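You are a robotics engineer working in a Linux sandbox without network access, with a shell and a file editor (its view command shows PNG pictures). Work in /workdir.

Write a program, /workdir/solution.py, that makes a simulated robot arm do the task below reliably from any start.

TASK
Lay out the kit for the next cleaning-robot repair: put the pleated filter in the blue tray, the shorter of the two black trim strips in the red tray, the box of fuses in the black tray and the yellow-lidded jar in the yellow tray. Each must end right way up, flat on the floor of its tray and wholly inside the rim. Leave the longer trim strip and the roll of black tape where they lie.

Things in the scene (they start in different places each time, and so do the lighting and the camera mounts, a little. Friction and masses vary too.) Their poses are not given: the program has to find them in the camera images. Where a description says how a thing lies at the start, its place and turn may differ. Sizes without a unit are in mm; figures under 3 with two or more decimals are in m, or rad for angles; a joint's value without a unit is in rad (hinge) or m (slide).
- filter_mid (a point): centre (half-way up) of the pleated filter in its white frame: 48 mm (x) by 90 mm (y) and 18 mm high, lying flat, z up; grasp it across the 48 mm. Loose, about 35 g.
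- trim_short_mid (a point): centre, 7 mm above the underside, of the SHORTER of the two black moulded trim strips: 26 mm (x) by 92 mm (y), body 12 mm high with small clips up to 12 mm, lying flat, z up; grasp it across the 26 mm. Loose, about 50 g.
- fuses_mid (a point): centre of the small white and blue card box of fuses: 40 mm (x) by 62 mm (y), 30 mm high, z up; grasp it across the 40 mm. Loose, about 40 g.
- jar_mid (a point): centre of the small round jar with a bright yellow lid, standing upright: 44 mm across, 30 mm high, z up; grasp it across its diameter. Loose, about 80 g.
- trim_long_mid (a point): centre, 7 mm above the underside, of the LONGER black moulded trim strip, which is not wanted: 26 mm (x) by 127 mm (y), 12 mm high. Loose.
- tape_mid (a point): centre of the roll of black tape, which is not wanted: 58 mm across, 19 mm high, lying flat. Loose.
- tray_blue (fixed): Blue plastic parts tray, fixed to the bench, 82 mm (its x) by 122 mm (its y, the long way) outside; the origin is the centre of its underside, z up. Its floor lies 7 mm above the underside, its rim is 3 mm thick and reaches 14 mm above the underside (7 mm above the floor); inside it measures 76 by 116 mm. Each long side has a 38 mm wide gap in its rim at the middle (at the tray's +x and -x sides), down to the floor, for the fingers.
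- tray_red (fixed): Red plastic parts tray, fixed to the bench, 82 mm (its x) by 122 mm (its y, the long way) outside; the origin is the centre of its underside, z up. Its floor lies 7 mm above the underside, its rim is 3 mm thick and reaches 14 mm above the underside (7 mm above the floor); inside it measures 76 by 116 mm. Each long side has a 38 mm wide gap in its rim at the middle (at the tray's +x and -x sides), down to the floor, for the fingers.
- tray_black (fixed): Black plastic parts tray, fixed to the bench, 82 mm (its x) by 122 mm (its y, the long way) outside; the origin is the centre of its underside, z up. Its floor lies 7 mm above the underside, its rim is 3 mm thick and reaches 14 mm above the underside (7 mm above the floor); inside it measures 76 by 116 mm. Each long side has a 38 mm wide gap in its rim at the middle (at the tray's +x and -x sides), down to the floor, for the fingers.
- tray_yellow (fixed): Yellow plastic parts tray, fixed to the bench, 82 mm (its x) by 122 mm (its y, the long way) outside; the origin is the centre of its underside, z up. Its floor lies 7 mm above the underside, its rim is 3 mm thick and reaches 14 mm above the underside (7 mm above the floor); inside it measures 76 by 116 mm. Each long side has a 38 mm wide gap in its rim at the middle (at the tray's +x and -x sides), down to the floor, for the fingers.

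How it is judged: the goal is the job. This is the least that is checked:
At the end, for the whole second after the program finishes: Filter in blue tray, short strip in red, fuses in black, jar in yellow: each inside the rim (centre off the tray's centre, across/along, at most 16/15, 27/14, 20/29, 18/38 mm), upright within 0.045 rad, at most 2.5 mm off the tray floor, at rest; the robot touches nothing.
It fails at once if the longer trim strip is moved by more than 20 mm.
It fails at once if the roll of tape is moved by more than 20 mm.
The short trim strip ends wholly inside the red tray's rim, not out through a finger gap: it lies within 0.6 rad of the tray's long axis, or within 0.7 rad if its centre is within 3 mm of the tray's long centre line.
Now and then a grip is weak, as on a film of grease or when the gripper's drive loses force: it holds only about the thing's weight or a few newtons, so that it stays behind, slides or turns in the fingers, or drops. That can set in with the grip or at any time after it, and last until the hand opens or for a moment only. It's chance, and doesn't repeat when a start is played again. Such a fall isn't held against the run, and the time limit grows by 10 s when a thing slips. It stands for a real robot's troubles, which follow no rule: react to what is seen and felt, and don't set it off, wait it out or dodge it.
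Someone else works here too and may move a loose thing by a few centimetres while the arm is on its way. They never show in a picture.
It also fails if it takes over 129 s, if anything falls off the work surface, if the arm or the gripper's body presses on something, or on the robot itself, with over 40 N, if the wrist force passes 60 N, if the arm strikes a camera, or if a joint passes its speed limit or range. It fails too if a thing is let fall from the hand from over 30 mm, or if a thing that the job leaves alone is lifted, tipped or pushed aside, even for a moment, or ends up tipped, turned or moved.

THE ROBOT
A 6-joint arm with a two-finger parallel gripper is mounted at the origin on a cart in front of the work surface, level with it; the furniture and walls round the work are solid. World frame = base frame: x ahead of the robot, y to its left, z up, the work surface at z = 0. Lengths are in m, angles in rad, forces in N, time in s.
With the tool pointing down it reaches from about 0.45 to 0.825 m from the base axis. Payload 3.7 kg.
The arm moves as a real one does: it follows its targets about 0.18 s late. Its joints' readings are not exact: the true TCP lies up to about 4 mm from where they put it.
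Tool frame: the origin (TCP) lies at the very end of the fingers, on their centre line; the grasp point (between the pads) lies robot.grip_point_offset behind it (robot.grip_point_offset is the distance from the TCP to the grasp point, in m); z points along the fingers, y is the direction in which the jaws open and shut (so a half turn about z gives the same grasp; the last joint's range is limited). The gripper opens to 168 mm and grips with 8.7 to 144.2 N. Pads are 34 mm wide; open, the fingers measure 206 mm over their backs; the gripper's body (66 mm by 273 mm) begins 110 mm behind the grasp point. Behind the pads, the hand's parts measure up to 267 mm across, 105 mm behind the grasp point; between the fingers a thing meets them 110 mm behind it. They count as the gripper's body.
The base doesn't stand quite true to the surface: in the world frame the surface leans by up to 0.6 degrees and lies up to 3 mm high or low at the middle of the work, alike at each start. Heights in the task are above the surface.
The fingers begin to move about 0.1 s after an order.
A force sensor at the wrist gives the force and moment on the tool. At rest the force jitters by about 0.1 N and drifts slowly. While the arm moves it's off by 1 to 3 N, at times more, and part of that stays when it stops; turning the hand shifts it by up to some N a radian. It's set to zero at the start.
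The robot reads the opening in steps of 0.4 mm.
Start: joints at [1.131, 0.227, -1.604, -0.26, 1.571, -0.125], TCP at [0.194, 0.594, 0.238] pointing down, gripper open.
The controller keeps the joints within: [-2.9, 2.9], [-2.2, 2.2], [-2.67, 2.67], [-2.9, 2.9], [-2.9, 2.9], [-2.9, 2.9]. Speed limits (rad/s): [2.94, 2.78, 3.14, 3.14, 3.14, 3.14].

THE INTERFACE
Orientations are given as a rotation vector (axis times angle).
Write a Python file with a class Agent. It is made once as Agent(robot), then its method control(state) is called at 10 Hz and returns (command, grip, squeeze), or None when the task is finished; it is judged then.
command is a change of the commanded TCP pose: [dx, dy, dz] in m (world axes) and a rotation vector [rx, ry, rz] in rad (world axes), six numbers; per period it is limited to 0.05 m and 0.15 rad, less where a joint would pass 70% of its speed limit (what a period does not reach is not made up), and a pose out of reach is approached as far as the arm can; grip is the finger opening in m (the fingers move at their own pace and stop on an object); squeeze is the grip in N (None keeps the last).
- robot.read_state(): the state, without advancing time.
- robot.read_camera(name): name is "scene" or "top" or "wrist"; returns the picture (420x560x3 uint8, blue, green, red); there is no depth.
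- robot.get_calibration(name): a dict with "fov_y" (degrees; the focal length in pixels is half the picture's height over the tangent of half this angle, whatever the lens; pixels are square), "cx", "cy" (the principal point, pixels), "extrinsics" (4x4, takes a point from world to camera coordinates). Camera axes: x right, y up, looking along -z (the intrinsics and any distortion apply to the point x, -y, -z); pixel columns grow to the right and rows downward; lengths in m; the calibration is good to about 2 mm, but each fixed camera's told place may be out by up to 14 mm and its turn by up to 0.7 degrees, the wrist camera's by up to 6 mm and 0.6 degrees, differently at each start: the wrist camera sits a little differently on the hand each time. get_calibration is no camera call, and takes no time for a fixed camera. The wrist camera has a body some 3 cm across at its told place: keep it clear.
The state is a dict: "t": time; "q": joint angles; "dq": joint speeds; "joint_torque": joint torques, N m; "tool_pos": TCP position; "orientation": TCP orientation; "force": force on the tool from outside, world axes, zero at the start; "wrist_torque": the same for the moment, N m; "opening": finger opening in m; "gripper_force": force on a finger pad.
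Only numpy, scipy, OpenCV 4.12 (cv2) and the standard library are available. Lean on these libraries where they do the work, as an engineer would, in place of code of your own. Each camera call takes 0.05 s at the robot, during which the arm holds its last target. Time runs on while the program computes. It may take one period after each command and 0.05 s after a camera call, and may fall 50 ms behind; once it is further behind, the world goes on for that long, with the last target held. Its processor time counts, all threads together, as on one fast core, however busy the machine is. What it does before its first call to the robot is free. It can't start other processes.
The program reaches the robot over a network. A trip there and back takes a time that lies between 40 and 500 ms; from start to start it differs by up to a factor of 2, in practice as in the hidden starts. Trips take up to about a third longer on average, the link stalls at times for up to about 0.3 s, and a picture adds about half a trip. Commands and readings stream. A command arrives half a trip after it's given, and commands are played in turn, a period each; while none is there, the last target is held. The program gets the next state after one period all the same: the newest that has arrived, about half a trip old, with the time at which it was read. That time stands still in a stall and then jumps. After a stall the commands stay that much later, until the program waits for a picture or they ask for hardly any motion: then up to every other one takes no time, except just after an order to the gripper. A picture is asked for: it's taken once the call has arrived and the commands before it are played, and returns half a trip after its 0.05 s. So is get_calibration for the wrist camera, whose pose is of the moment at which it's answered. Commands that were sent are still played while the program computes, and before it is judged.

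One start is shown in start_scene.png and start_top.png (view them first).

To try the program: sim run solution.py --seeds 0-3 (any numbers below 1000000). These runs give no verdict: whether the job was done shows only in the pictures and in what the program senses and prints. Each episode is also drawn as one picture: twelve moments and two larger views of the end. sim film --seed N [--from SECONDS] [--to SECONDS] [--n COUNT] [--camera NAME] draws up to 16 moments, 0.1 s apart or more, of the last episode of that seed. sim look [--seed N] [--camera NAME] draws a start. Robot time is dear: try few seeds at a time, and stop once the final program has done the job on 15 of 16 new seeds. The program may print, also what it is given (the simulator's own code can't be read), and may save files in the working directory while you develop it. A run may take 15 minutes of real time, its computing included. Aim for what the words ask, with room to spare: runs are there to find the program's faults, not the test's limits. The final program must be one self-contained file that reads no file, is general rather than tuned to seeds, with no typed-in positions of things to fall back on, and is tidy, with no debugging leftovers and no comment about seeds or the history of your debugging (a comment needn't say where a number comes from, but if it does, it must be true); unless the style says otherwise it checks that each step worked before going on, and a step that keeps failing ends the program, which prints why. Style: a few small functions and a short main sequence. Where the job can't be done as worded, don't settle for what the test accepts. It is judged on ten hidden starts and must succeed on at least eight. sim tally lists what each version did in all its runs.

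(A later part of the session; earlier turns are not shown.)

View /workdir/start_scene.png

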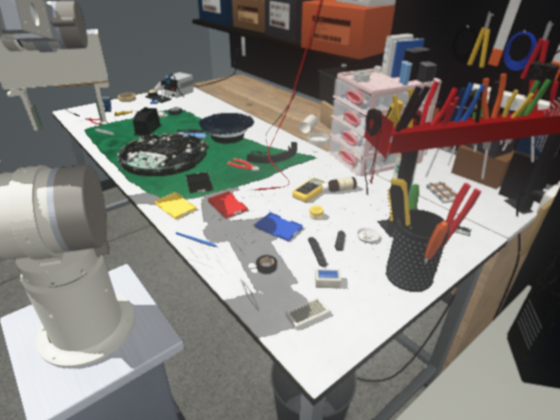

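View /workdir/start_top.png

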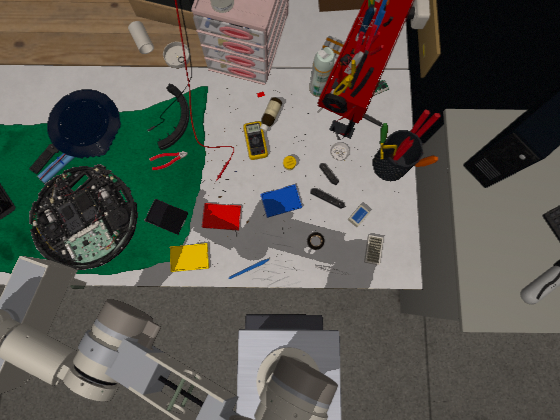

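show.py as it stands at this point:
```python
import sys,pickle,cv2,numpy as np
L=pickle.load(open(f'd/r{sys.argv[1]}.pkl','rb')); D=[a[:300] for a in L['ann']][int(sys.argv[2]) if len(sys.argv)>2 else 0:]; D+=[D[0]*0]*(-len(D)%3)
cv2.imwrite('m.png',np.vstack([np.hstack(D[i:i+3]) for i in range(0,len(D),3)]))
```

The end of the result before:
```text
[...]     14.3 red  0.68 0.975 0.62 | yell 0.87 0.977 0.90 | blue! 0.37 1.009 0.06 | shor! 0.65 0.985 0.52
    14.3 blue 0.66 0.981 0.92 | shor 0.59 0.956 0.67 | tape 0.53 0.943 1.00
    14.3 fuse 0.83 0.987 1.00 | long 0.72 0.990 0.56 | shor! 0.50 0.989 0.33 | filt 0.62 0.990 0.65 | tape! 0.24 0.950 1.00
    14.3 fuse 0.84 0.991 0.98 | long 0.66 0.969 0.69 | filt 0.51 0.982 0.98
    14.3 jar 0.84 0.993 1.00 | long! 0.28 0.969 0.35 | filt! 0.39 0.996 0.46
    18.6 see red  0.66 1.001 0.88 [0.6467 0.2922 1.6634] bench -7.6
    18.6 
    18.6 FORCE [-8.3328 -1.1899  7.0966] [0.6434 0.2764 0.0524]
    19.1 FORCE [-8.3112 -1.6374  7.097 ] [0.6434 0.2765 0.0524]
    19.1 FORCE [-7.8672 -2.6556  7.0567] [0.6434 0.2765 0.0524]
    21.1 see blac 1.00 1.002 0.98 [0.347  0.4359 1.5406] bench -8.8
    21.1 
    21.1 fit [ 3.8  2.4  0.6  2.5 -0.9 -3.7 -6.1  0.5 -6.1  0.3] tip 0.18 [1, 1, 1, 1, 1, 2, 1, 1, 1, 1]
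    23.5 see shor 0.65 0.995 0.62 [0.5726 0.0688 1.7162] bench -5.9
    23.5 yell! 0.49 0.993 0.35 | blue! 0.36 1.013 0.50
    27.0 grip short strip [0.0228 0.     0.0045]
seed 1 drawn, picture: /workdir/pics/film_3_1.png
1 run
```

```bash
cd /workdir; python3 show.py 275716; sim film --seed 1 --from 28.2 --to 29.1 --n 4 --camera scene
```

View /workdir/m.png

View /workdir/pics/film_3_1.png

```text
picture: /workdir/pics/part_0_1.png
```

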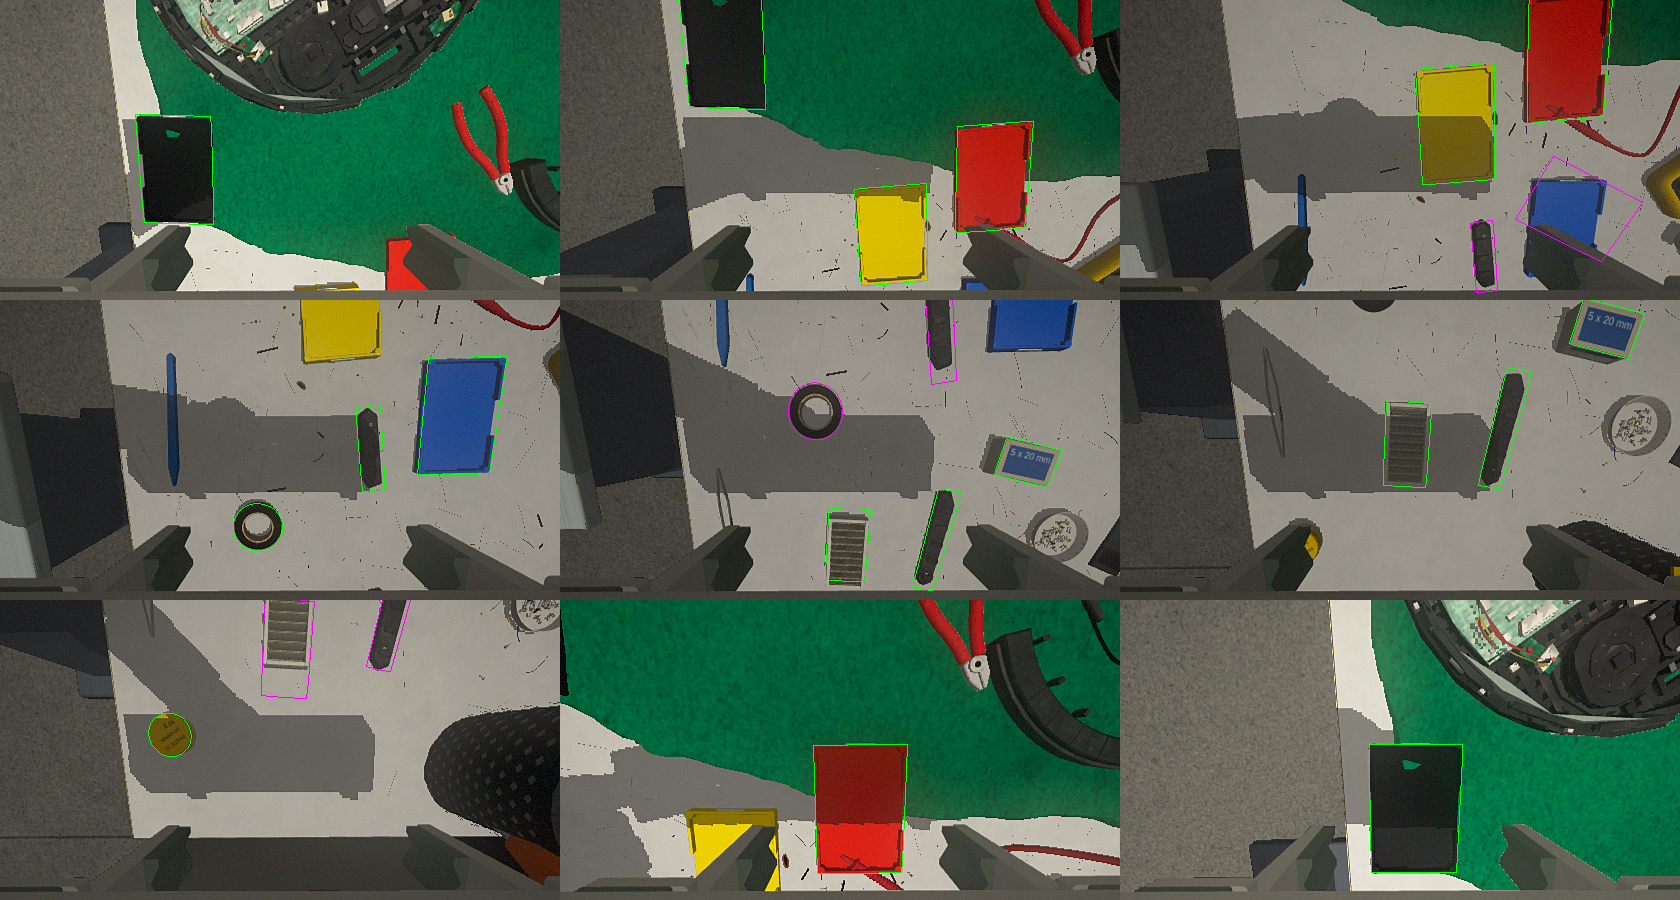

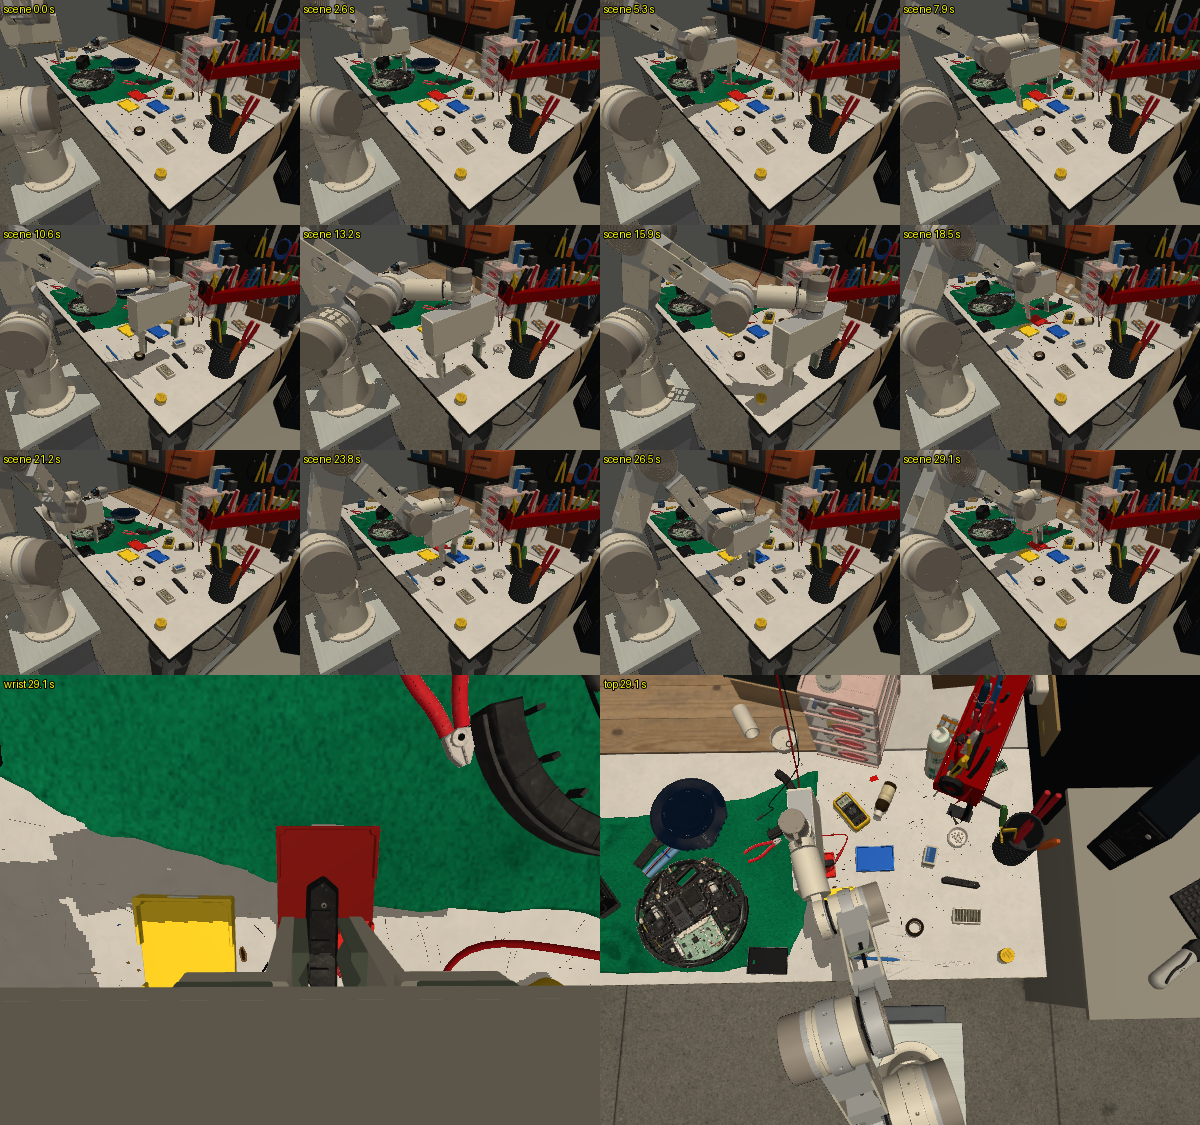

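```bash
cd /workdir; cat > map.py <<'E'
import pickle,cv2,numpy as np, solution as S
from scipy.optimize import least_squares
np.set_printoptions(precision=3,suppress=True,linewidth=200)
D=pickle.load(open('d/p0.pkl','rb')); L=pickle.load(open('d/r275716.pkl','rb')); T=S.make_things(); C={}
for n in('top','scene'):
    im,c=D[n]; lens=S.Lens(c,420); pose=np.linalg.inv(c['extrinsics']); P=S.Picture(im,lens,pose,np.ones((420,560))); X=[];U=[]
    for k,t in T.items():
        p=L['poses'][k]; q,sc=S.search(P,t,-.005,p[:2],np.full(2,.06),.002); q,_,f=S.refine(P,t,-.005,q); z=np.mean(t.patch[2:])
        X.append([*p[:2],z-.006-.006*(p[1]-.085)]);U.append(P.project(q[None,:2],z-.005)[0])
    r=least_squares(lambda p:np.r_[(lens.project(pose@S.rigid(p[:3],p[3:]),np.array(X))-U).ravel()/.5,p/.008],np.zeros(6),loss='soft_l1',x_scale=.01); print(n,r.x,r.fun[:-6].round(1)/2)
    C[n]=(lens,pose@S.rigid(r.x[:3],r.x[3:]))
def tri(a,b):
    r=least_squares(lambda P:np.r_[C['top'][0].project(C['top'][1],P)-a,C['scene'][0].project(C['scene'][1],P)-b],[.6,0,0]);return r.x,r.fun
if __name__=='__main__':
  for n,a,b in [('rackL',(619,187),(738,1100)),('rackR',(698,220),(778,1140)),('wheel',(652,170),(752,1050)),('y1',(750,265),(790,1190)),('y2',(778,267),(810,1192)),('r1',(838,196),(935,1202)),('or',(860,290),(888,1277)),('gr',(755,222),(835,1195)),('drv',(617,203),(740,1218)),('dish',(664,281),(739,1300))]:
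    print(n,*tri(np.array(a)/2-.25,(np.array(b)-[0,840])/2-.25))
  sc=np.array([(583,1195),(570,1178),(552,1158),(542,1140),(545,1118),(562,1095),(582,1065),(595,1020),(610,965),(630,900),(646,840)])-[0,840]
  sc=np.array([np.interp(np.linspace(0,10,150),range(11),sc[:,i]) for i in(0,1)]).T/2-.25
  for a in [(448,280),(420,277),(390,276),(375,268),(365,240),(357,200),(353,160),(345,125),(335,80),(328,40),(320,0)]:
    print(a,*min((tri(np.array(a)/2-.25,b) for b in sc),key=lambda r:abs(r[1]).sum()))
  cv2.imwrite('m.png',np.vstack([cv2.resize(cv2.convertScaleAbs(D['top'][0][0:190,150:450],alpha=1.6),None,fx=5,fy=5,interpolation=2),cv2.resize(cv2.convertScaleAbs(D['scene'][0][60:300,230:530],alpha=1.1),None,fx=5,fy=5,interpolation=2)]))
E
python3 map.py; cp d/r275716.pkl d/seed1.pkl; sed -i 's/r275716/seed1/' map.py
```

View /workdir/m.png

```text
top [ 0.004  0.005 -0.007  0.001 -0.01   0.001] [ 0.2  -0.7  -0.1   0.2  -0.1   0.75 -0.05 -0.3   0.9  -1.1   0.    0.55  0.2   0.15 -0.25  0.35 -0.15 -0.   -0.25 -0.4 ]
scene [-0.001  0.002 -0.018 -0.007  0.005 -0.002] [ 1.2   0.1  -0.1  -0.1  -0.05 -0.05  0.05 -0.05  0.8  -0.5   0.2  -0.05 -0.2   0.6  -0.6   0.   -0.25 -0.05 -0.25  0.25]
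rackL [ 0.783 -0.073  0.263] [ 0.285 -0.36  -0.422  0.129]
rackR [ 0.735 -0.18   0.26 ] [ 0.334 -0.403 -0.439  0.138]
wheel [ 0.763 -0.104  0.346] [-0.866  1.037  1.231 -0.389]
y1 [ 0.673 -0.251  0.243] [ 0.082 -0.1   -0.1    0.031]
y2 [ 0.663 -0.284  0.259] [-0.241  0.284  0.28  -0.089]
r1 [ 0.765 -0.375  0.252] [-1.146  1.131  1.143 -0.408]
or [ 0.638 -0.405  0.225] [-0.588  0.644  0.579 -0.194]
gr [ 0.745 -0.267  0.219] [-0.367  0.417  0.432 -0.141]
drv [ 0.836 -0.08   0.064] [-2.396  3.142  3.518 -1.049]
dish [ 0.732 -0.166  0.006] [-0.21   0.29   0.292 -0.084]
(448, 280) [0.669 0.169 0.214] [ 0.009 -0.015 -0.018  0.005]
(420, 277) [0.687 0.214 0.176] [ 0.039 -0.068 -0.083  0.021]
(390, 276) [0.728 0.278 0.066] [ 0.011 -0.02  -0.025  0.006]
(375, 268) [0.747 0.305 0.052] [ 0.005 -0.01  -0.012  0.003]
(365, 240) [ 0.843  0.347 -0.068] [ 0.028 -0.049 -0.062  0.015]
(357, 200) [0.811 0.31  0.168] [-0.074  0.122  0.162 -0.042]
(353, 160) [0.84  0.301 0.239] [-0.039  0.061  0.085 -0.022]
(345, 125) [0.858 0.298 0.305] [ 0.118 -0.177 -0.254  0.069]
(335, 80) [0.881 0.294 0.377] [ 0.162 -0.233 -0.35   0.098]
(328, 40) [0.901 0.292 0.428] [-0.136  0.188  0.293 -0.084]
(320, 0) [0.917 0.288 0.481] [-0.149  0.198  0.321 -0.095]
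```

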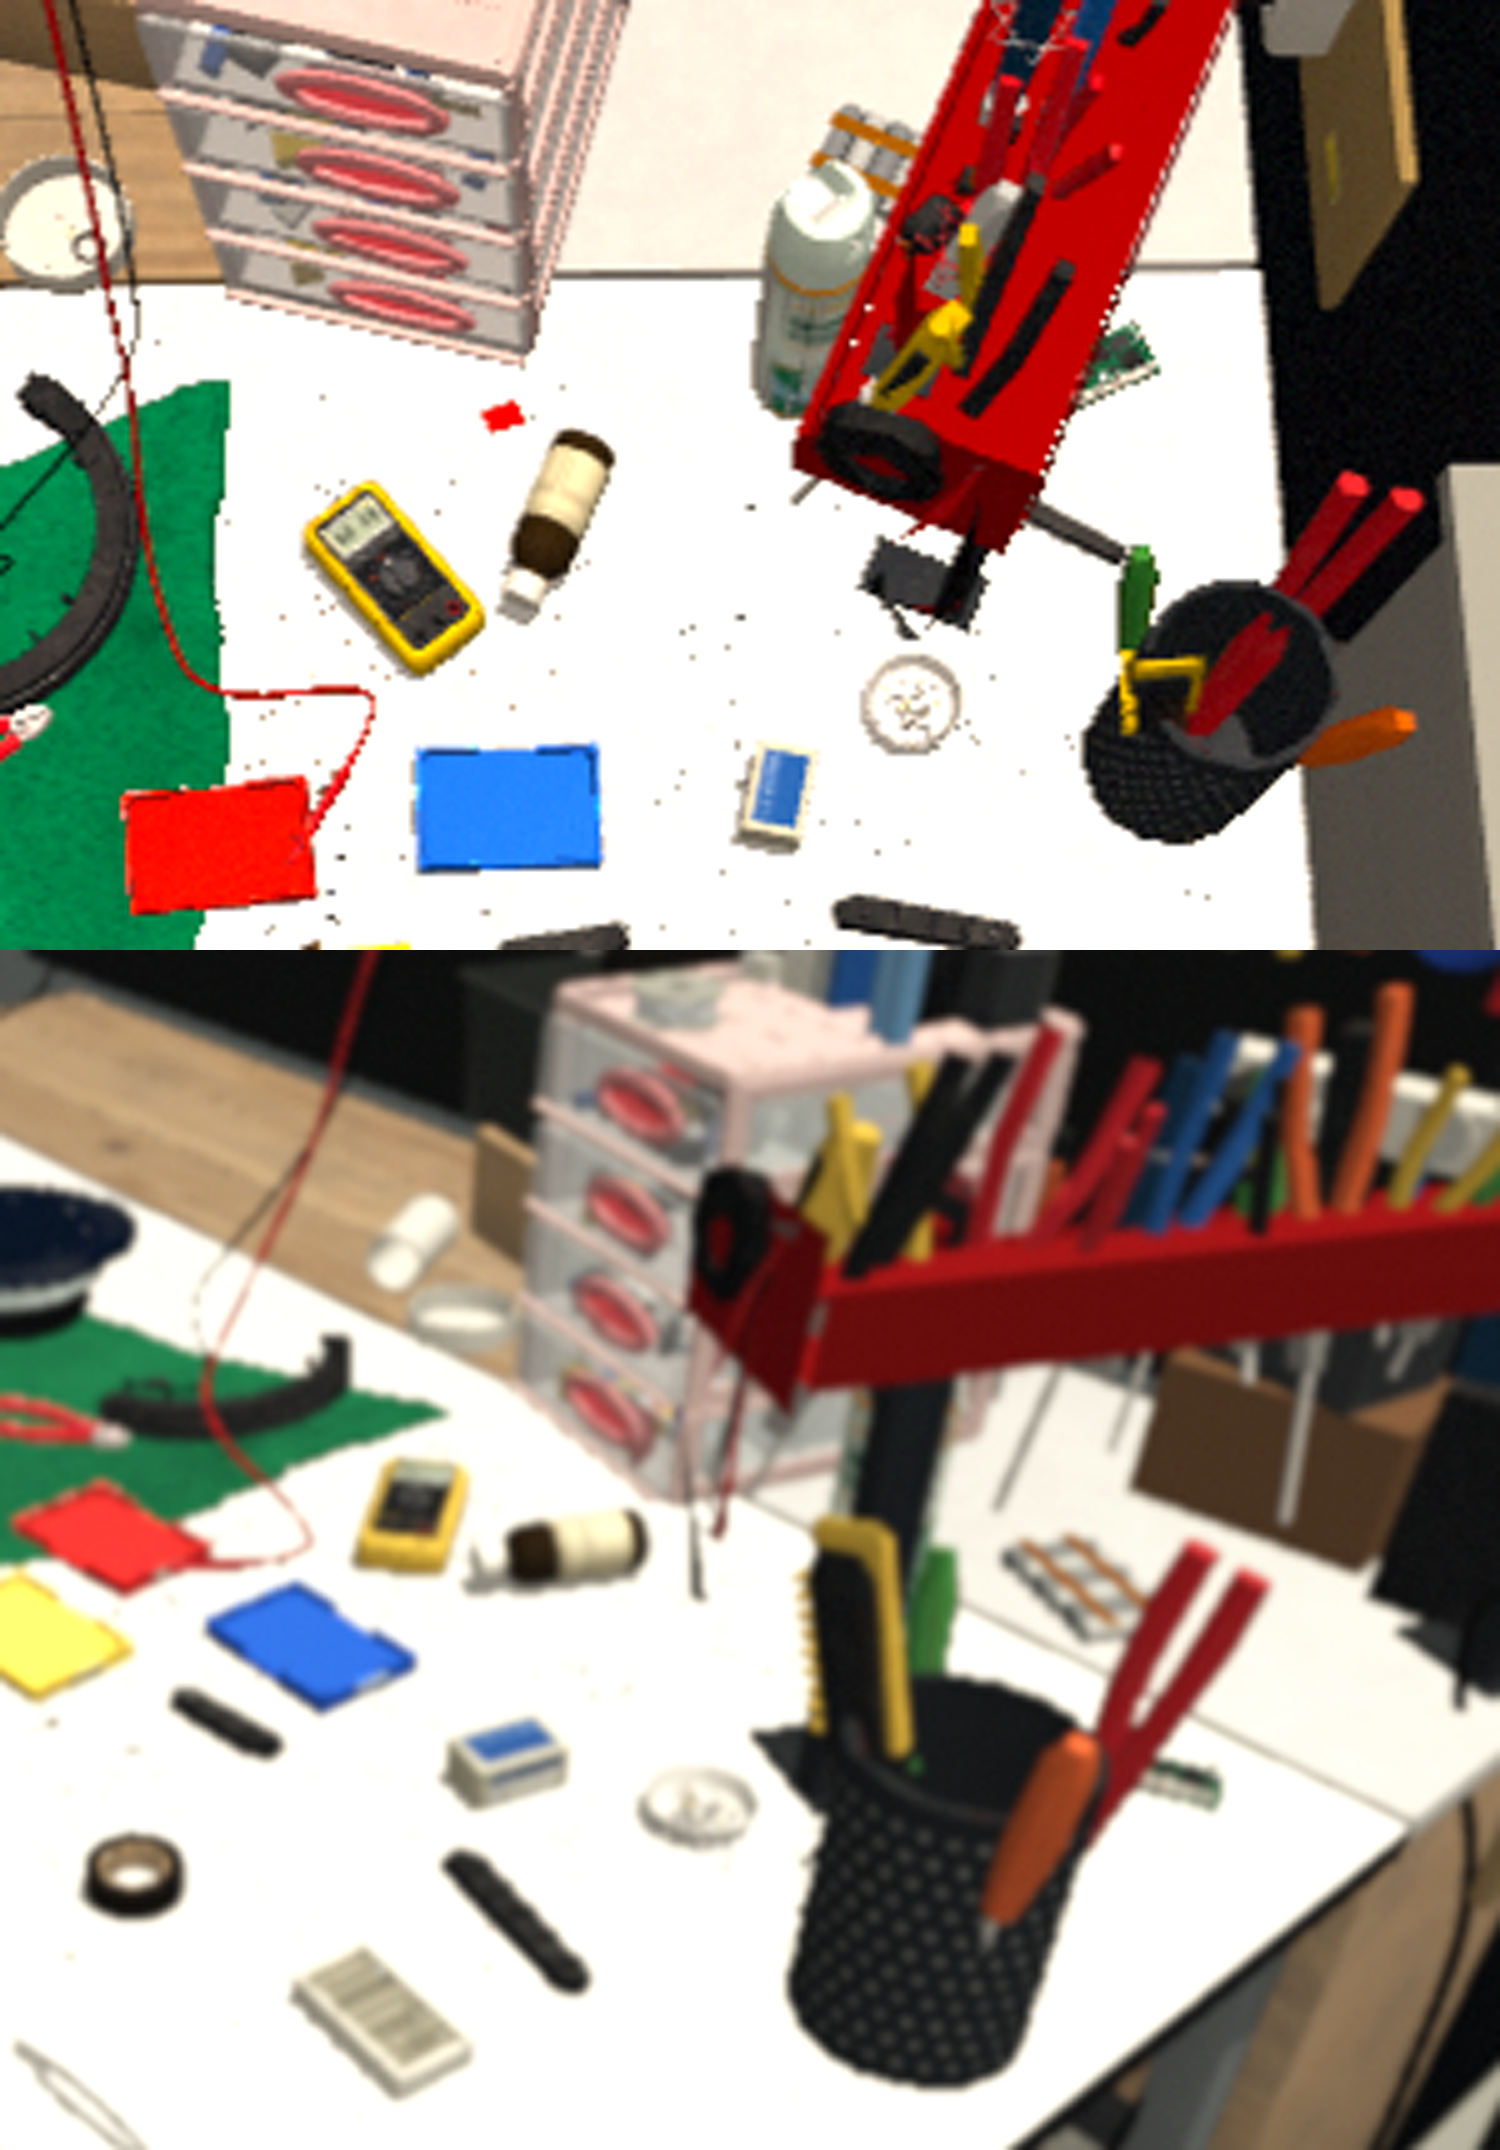

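```bash
cd /workdir; python3 - <<'E'
import pickle,numpy as np
from scipy.spatial.transform import Rotation as R
np.set_printoptions(precision=4,suppress=True,linewidth=200)
L=pickle.load(open('d/seed1.pkl','rb'))
for st,p,o in L['st']:
    if 17<st['t']<19.9: print('%.2f'%st['t'],st['tool_pos'],R.from_rotvec(st['orientation']).as_euler('xyz')[2].round(3),st['force'].round(1),st['wrist_torque'].round(2),round(st['gripper_force'],1))
print(L['poses'])
E
cat > lead.py <<'E'
from map import *
W=pickle.load(open('d/p1.pkl','rb')); lens=S.Lens(W[0][1],420); M=L['cal'][2]@S.rigid(np.array([3.8,2.4,.6])/1e3,np.array([2.5,-.9,-3.7])/1e3)
V=[(D[n][0],*C[n],np.ones((420,560),'u1')) for n in C]+[(im,lens,S.rigid(st['tool_pos'],st['orientation'])@M,S.hand_mask(im.shape,lens,M,st['opening'])) for im,c,st in W[:3]]+[(im,lens,t@M,S.hand_mask(im.shape,lens,M,o)) for im,t,o in [L['shots'][i] for i in (1,2,3,7)]]
G=np.mgrid[.6:1.:.002,.15:.4:.002,-.01:.5:.002].reshape(3,-1).T; n=np.zeros(len(G))
for im,l,p,m in V:
    f=im.astype('f4'); red=cv2.dilate(((f[...,2]-f[...,1]>18)&(f[...,1]-f[...,0]<.8*(f[...,2]-f[...,1]))).astype('u1'),np.ones((5,5)))
    u=l.project(p,G).round().astype(int); ok=(u>=0).all(1)&(u<[560,420]).all(1)&(G[:,2]<p[2,3]); u[~ok]=0; ok&=m[u[:,1],u[:,0]]>0
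    k=~ok|(red[u[:,1],u[:,0]]>0); n+=ok; G=G[k];n=n[k]
for z in np.arange(0,.5,.015):
    k=(abs(G[:,2]-z)<.0075)&(n>=2)&(G[:,0]>.7)&(G[:,0]<.8+z/2)
    if k.any(): print(round(z,3),np.median(G[k],0),G[k].std(0),n[k].max())
E
python3 lead.py
```

```text
17.08 [ 0.5165 -0.039   0.0875] 1.62 [-0.8 -0.2 -1.5] [-0.    0.12 -0.  ] 0.0
17.18 [ 0.5306 -0.0046  0.0828] 1.626 [ 0.4  1.4 -0.9] [-0.01  0.07 -0.  ] 0.0
17.27 [0.5456 0.0278 0.0786] 1.631 [-0.  -0.9 -1.1] [0.   0.06 0.  ] 0.0
17.39 [0.566  0.07   0.0735] 1.637 [ 0.2 -1.2 -2.1] [ 0.02 -0.01 -0.01] 0.0
17.48 [0.5814 0.1034 0.0695] 1.641 [ 2.1  0.7 -1. ] [ 0.02 -0.02 -0.01] 0.0
17.58 [0.5969 0.1391 0.0655] 1.646 [ 0.9  1.5 -0.3] [ 0.07 -0.06  0.  ] 0.0
17.68 [0.6103 0.1731 0.0618] 1.65 [-0.1  1.4  0.7] [ 0.11 -0.07 -0.01] 0.0
17.77 [0.6204 0.2015 0.0588] 1.653 [ 0.2  1.2 -0.2] [ 0.14 -0.07 -0.  ] 0.0
17.88 [0.6293 0.2304 0.0559] 1.657 [2.6 2.6 0.9] [ 0.17 -0.07  0.  ] 0.0
17.99 [0.6354 0.2529 0.0537] 1.659 [1.3 2.2 0.1] [ 0.2  -0.05 -0.01] 0.0
18.09 [0.6387 0.267  0.0523] 1.661 [ 2.1  1.8 -0.1] [ 0.2  -0.05 -0.01] 0.0
18.19 [0.6407 0.2742 0.0517] 1.661 [1.2 2.  0.5] [ 0.17 -0.02 -0.01] 0.0
18.28 [0.642 0.276 0.052] 1.659 [0.8 1.3 0.3] [ 0.07 -0.01  0.  ] 0.0
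18.38 [0.643  0.2763 0.0525] 1.658 [0.6 0.5 0.5] [ 0.01 -0.   -0.01] 0.0
18.49 [0.6433 0.2764 0.0525] 1.657 [-4.5 -0.2  3.6] [-0.23  0.93 -0.09] 2.4
18.58 [0.6434 0.2764 0.0524] 1.656 [-8.3 -1.2  7.1] [-0.47  1.7  -0.17] 4.5
19.05 [0.6434 0.2765 0.0524] 1.656 [-8.3 -1.6  7.1] [-0.61  1.74 -0.21] 4.6
19.14 [0.6434 0.2765 0.0524] 1.656 [-7.9 -2.7  7.1] [-0.75  1.64 -0.24] 4.4
19.25 [0.642  0.2777 0.0519] 1.655 [ 2.9 -0.8  0.7] [-0.12 -0.19 -0.  ] 0.0
19.35 [0.6344 0.2836 0.0506] 1.651 [ 2.6 -1.2 -0.9] [-0.2  -0.24 -0.02] 0.0
19.45 [0.6191 0.2961 0.0502] 1.645 [ 2.6 -1.5  0.4] [-0.14 -0.21  0.  ] 0.0
19.55 [0.5967 0.3139 0.0506] 1.637 [ 2.5 -0.7 -0.5] [-0.07 -0.2  -0.01] 0.0
19.65 [0.5674 0.3345 0.0509] 1.627 [-0.3 -0.1  0.7] [ 0.03 -0.09 -0.01] 0.0
19.74 [0.5373 0.3533 0.0512] 1.616 [ 1.4 -0.3  0.4] [ 0.04 -0.12 -0.01] 0.0
19.85 [0.4976 0.374  0.0512] 1.602 [ 0.8  0.9 -0.8] [ 0.08 -0.02 -0.02] 0.0
{'red tray': array([0.6467, 0.2922, 1.6634]), 'yellow tray': array([0.5292, 0.2244, 1.6474]), 'blue tray': array([0.6644, 0.1023, 1.5844]), 'black tray': array([0.347 , 0.4359, 1.5406]), 'jar': array([ 0.3502, -0.3025, -0.0913]), 'fuses': array([ 0.6683, -0.0763,  2.9227]), 'long strip': array([ 0.5818, -0.1715,  1.3862]), 'short strip': array([0.5697, 0.0689, 1.7101]), 'filter': array([ 0.4742, -0.1865,  1.5121]), 'tape': array([ 0.4411, -0.0199, -0.0846])}
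top [ 0.004  0.005 -0.007  0.001 -0.01   0.001] [ 0.2  -0.7  -0.1   0.2  -0.1   0.75 -0.05 -0.3   0.9  -1.1   0.    0.55  0.2   0.15 -0.25  0.35 -0.15 -0.   -0.25 -0.4 ]
scene [-0.001  0.002 -0.018 -0.007  0.005 -0.002] [ 1.2   0.1  -0.1  -0.1  -0.05 -0.05  0.05 -0.05  0.8  -0.5   0.2  -0.05 -0.2   0.6  -0.6   0.   -0.25 -0.05 -0.25  0.25]
0.0 [0.72 0.2  0.  ] [0.016 0.009 0.004] 7.0
0.015 [0.74  0.198 0.014] [0.015 0.01  0.004] 7.0
0.03 [0.742 0.218 0.03 ] [0.005 0.015 0.004] 7.0
0.045 [0.736 0.242 0.044] [0.003 0.012 0.005] 6.0
0.06 [0.73  0.264 0.06 ] [0.003 0.01  0.004] 6.0
0.075 [0.728 0.282 0.076] [0.005 0.008 0.005] 6.0
0.09 [0.732 0.294 0.09 ] [0.008 0.006 0.004] 5.0
0.105 [0.738 0.3   0.106] [0.012 0.006 0.005] 4.0
0.12 [0.746 0.304 0.12 ] [0.022 0.012 0.004] 3.0
0.135 [0.766 0.306 0.136] [0.023 0.013 0.005] 3.0
0.15 [0.778 0.308 0.15 ] [0.024 0.014 0.004] 3.0
0.165 [0.79  0.308 0.164] [0.018 0.009 0.005] 3.0
0.18 [0.796 0.308 0.18 ] [0.022 0.016 0.004] 2.0
0.195 [0.798 0.304 0.196] [0.031 0.028 0.005] 2.0
0.21 [0.816 0.298 0.21 ] [0.056 0.062 0.004] 2.0
0.225 [0.836 0.218 0.224] [0.062 0.066 0.005] 2.0
0.24 [0.822 0.296 0.24 ] [0.055 0.056 0.004] 2.0
0.255 [0.832 0.298 0.256] [0.055 0.049 0.005] 2.0
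0.27 [0.908 0.188 0.27 ] [0.061 0.062 0.004] 2.0
0.285 [0.896 0.176 0.284] [0.057 0.064 0.005] 2.0
0.3 [0.855 0.286 0.3  ] [0.07  0.07  0.004] 2.0
0.315 [0.852 0.29  0.316] [0.071 0.063 0.005] 2.0
0.33 [0.938 0.188 0.33 ] [0.058 0.057 0.004] 2.0
0.345 [0.936 0.18  0.344] [0.043 0.053 0.005] 2.0
0.36 [0.92  0.172 0.358] [0.038 0.061 0.004] 2.0
0.375 [0.88  0.29  0.376] [0.047 0.042 0.005] 2.0
0.39 [0.964 0.238 0.392] [0.048 0.055 0.004] 2.0
0.405 [0.926 0.212 0.406] [0.041 0.052 0.005] 2.0
0.42 [0.902 0.2   0.42 ] [0.044 0.047 0.004] 2.0
0.435 [0.882 0.192 0.436] [0.048 0.045 0.005] 2.0
0.45 [0.87  0.188 0.45 ] [0.048 0.043 0.004] 2.0
0.465 [0.864 0.186 0.464] [0.047 0.042 0.005] 2.0
0.48 [0.856 0.184 0.48 ] [0.046 0.041 0.004] 2.0
0.495 [0.85  0.182 0.492] [0.044 0.04  0.003] 2.0
```

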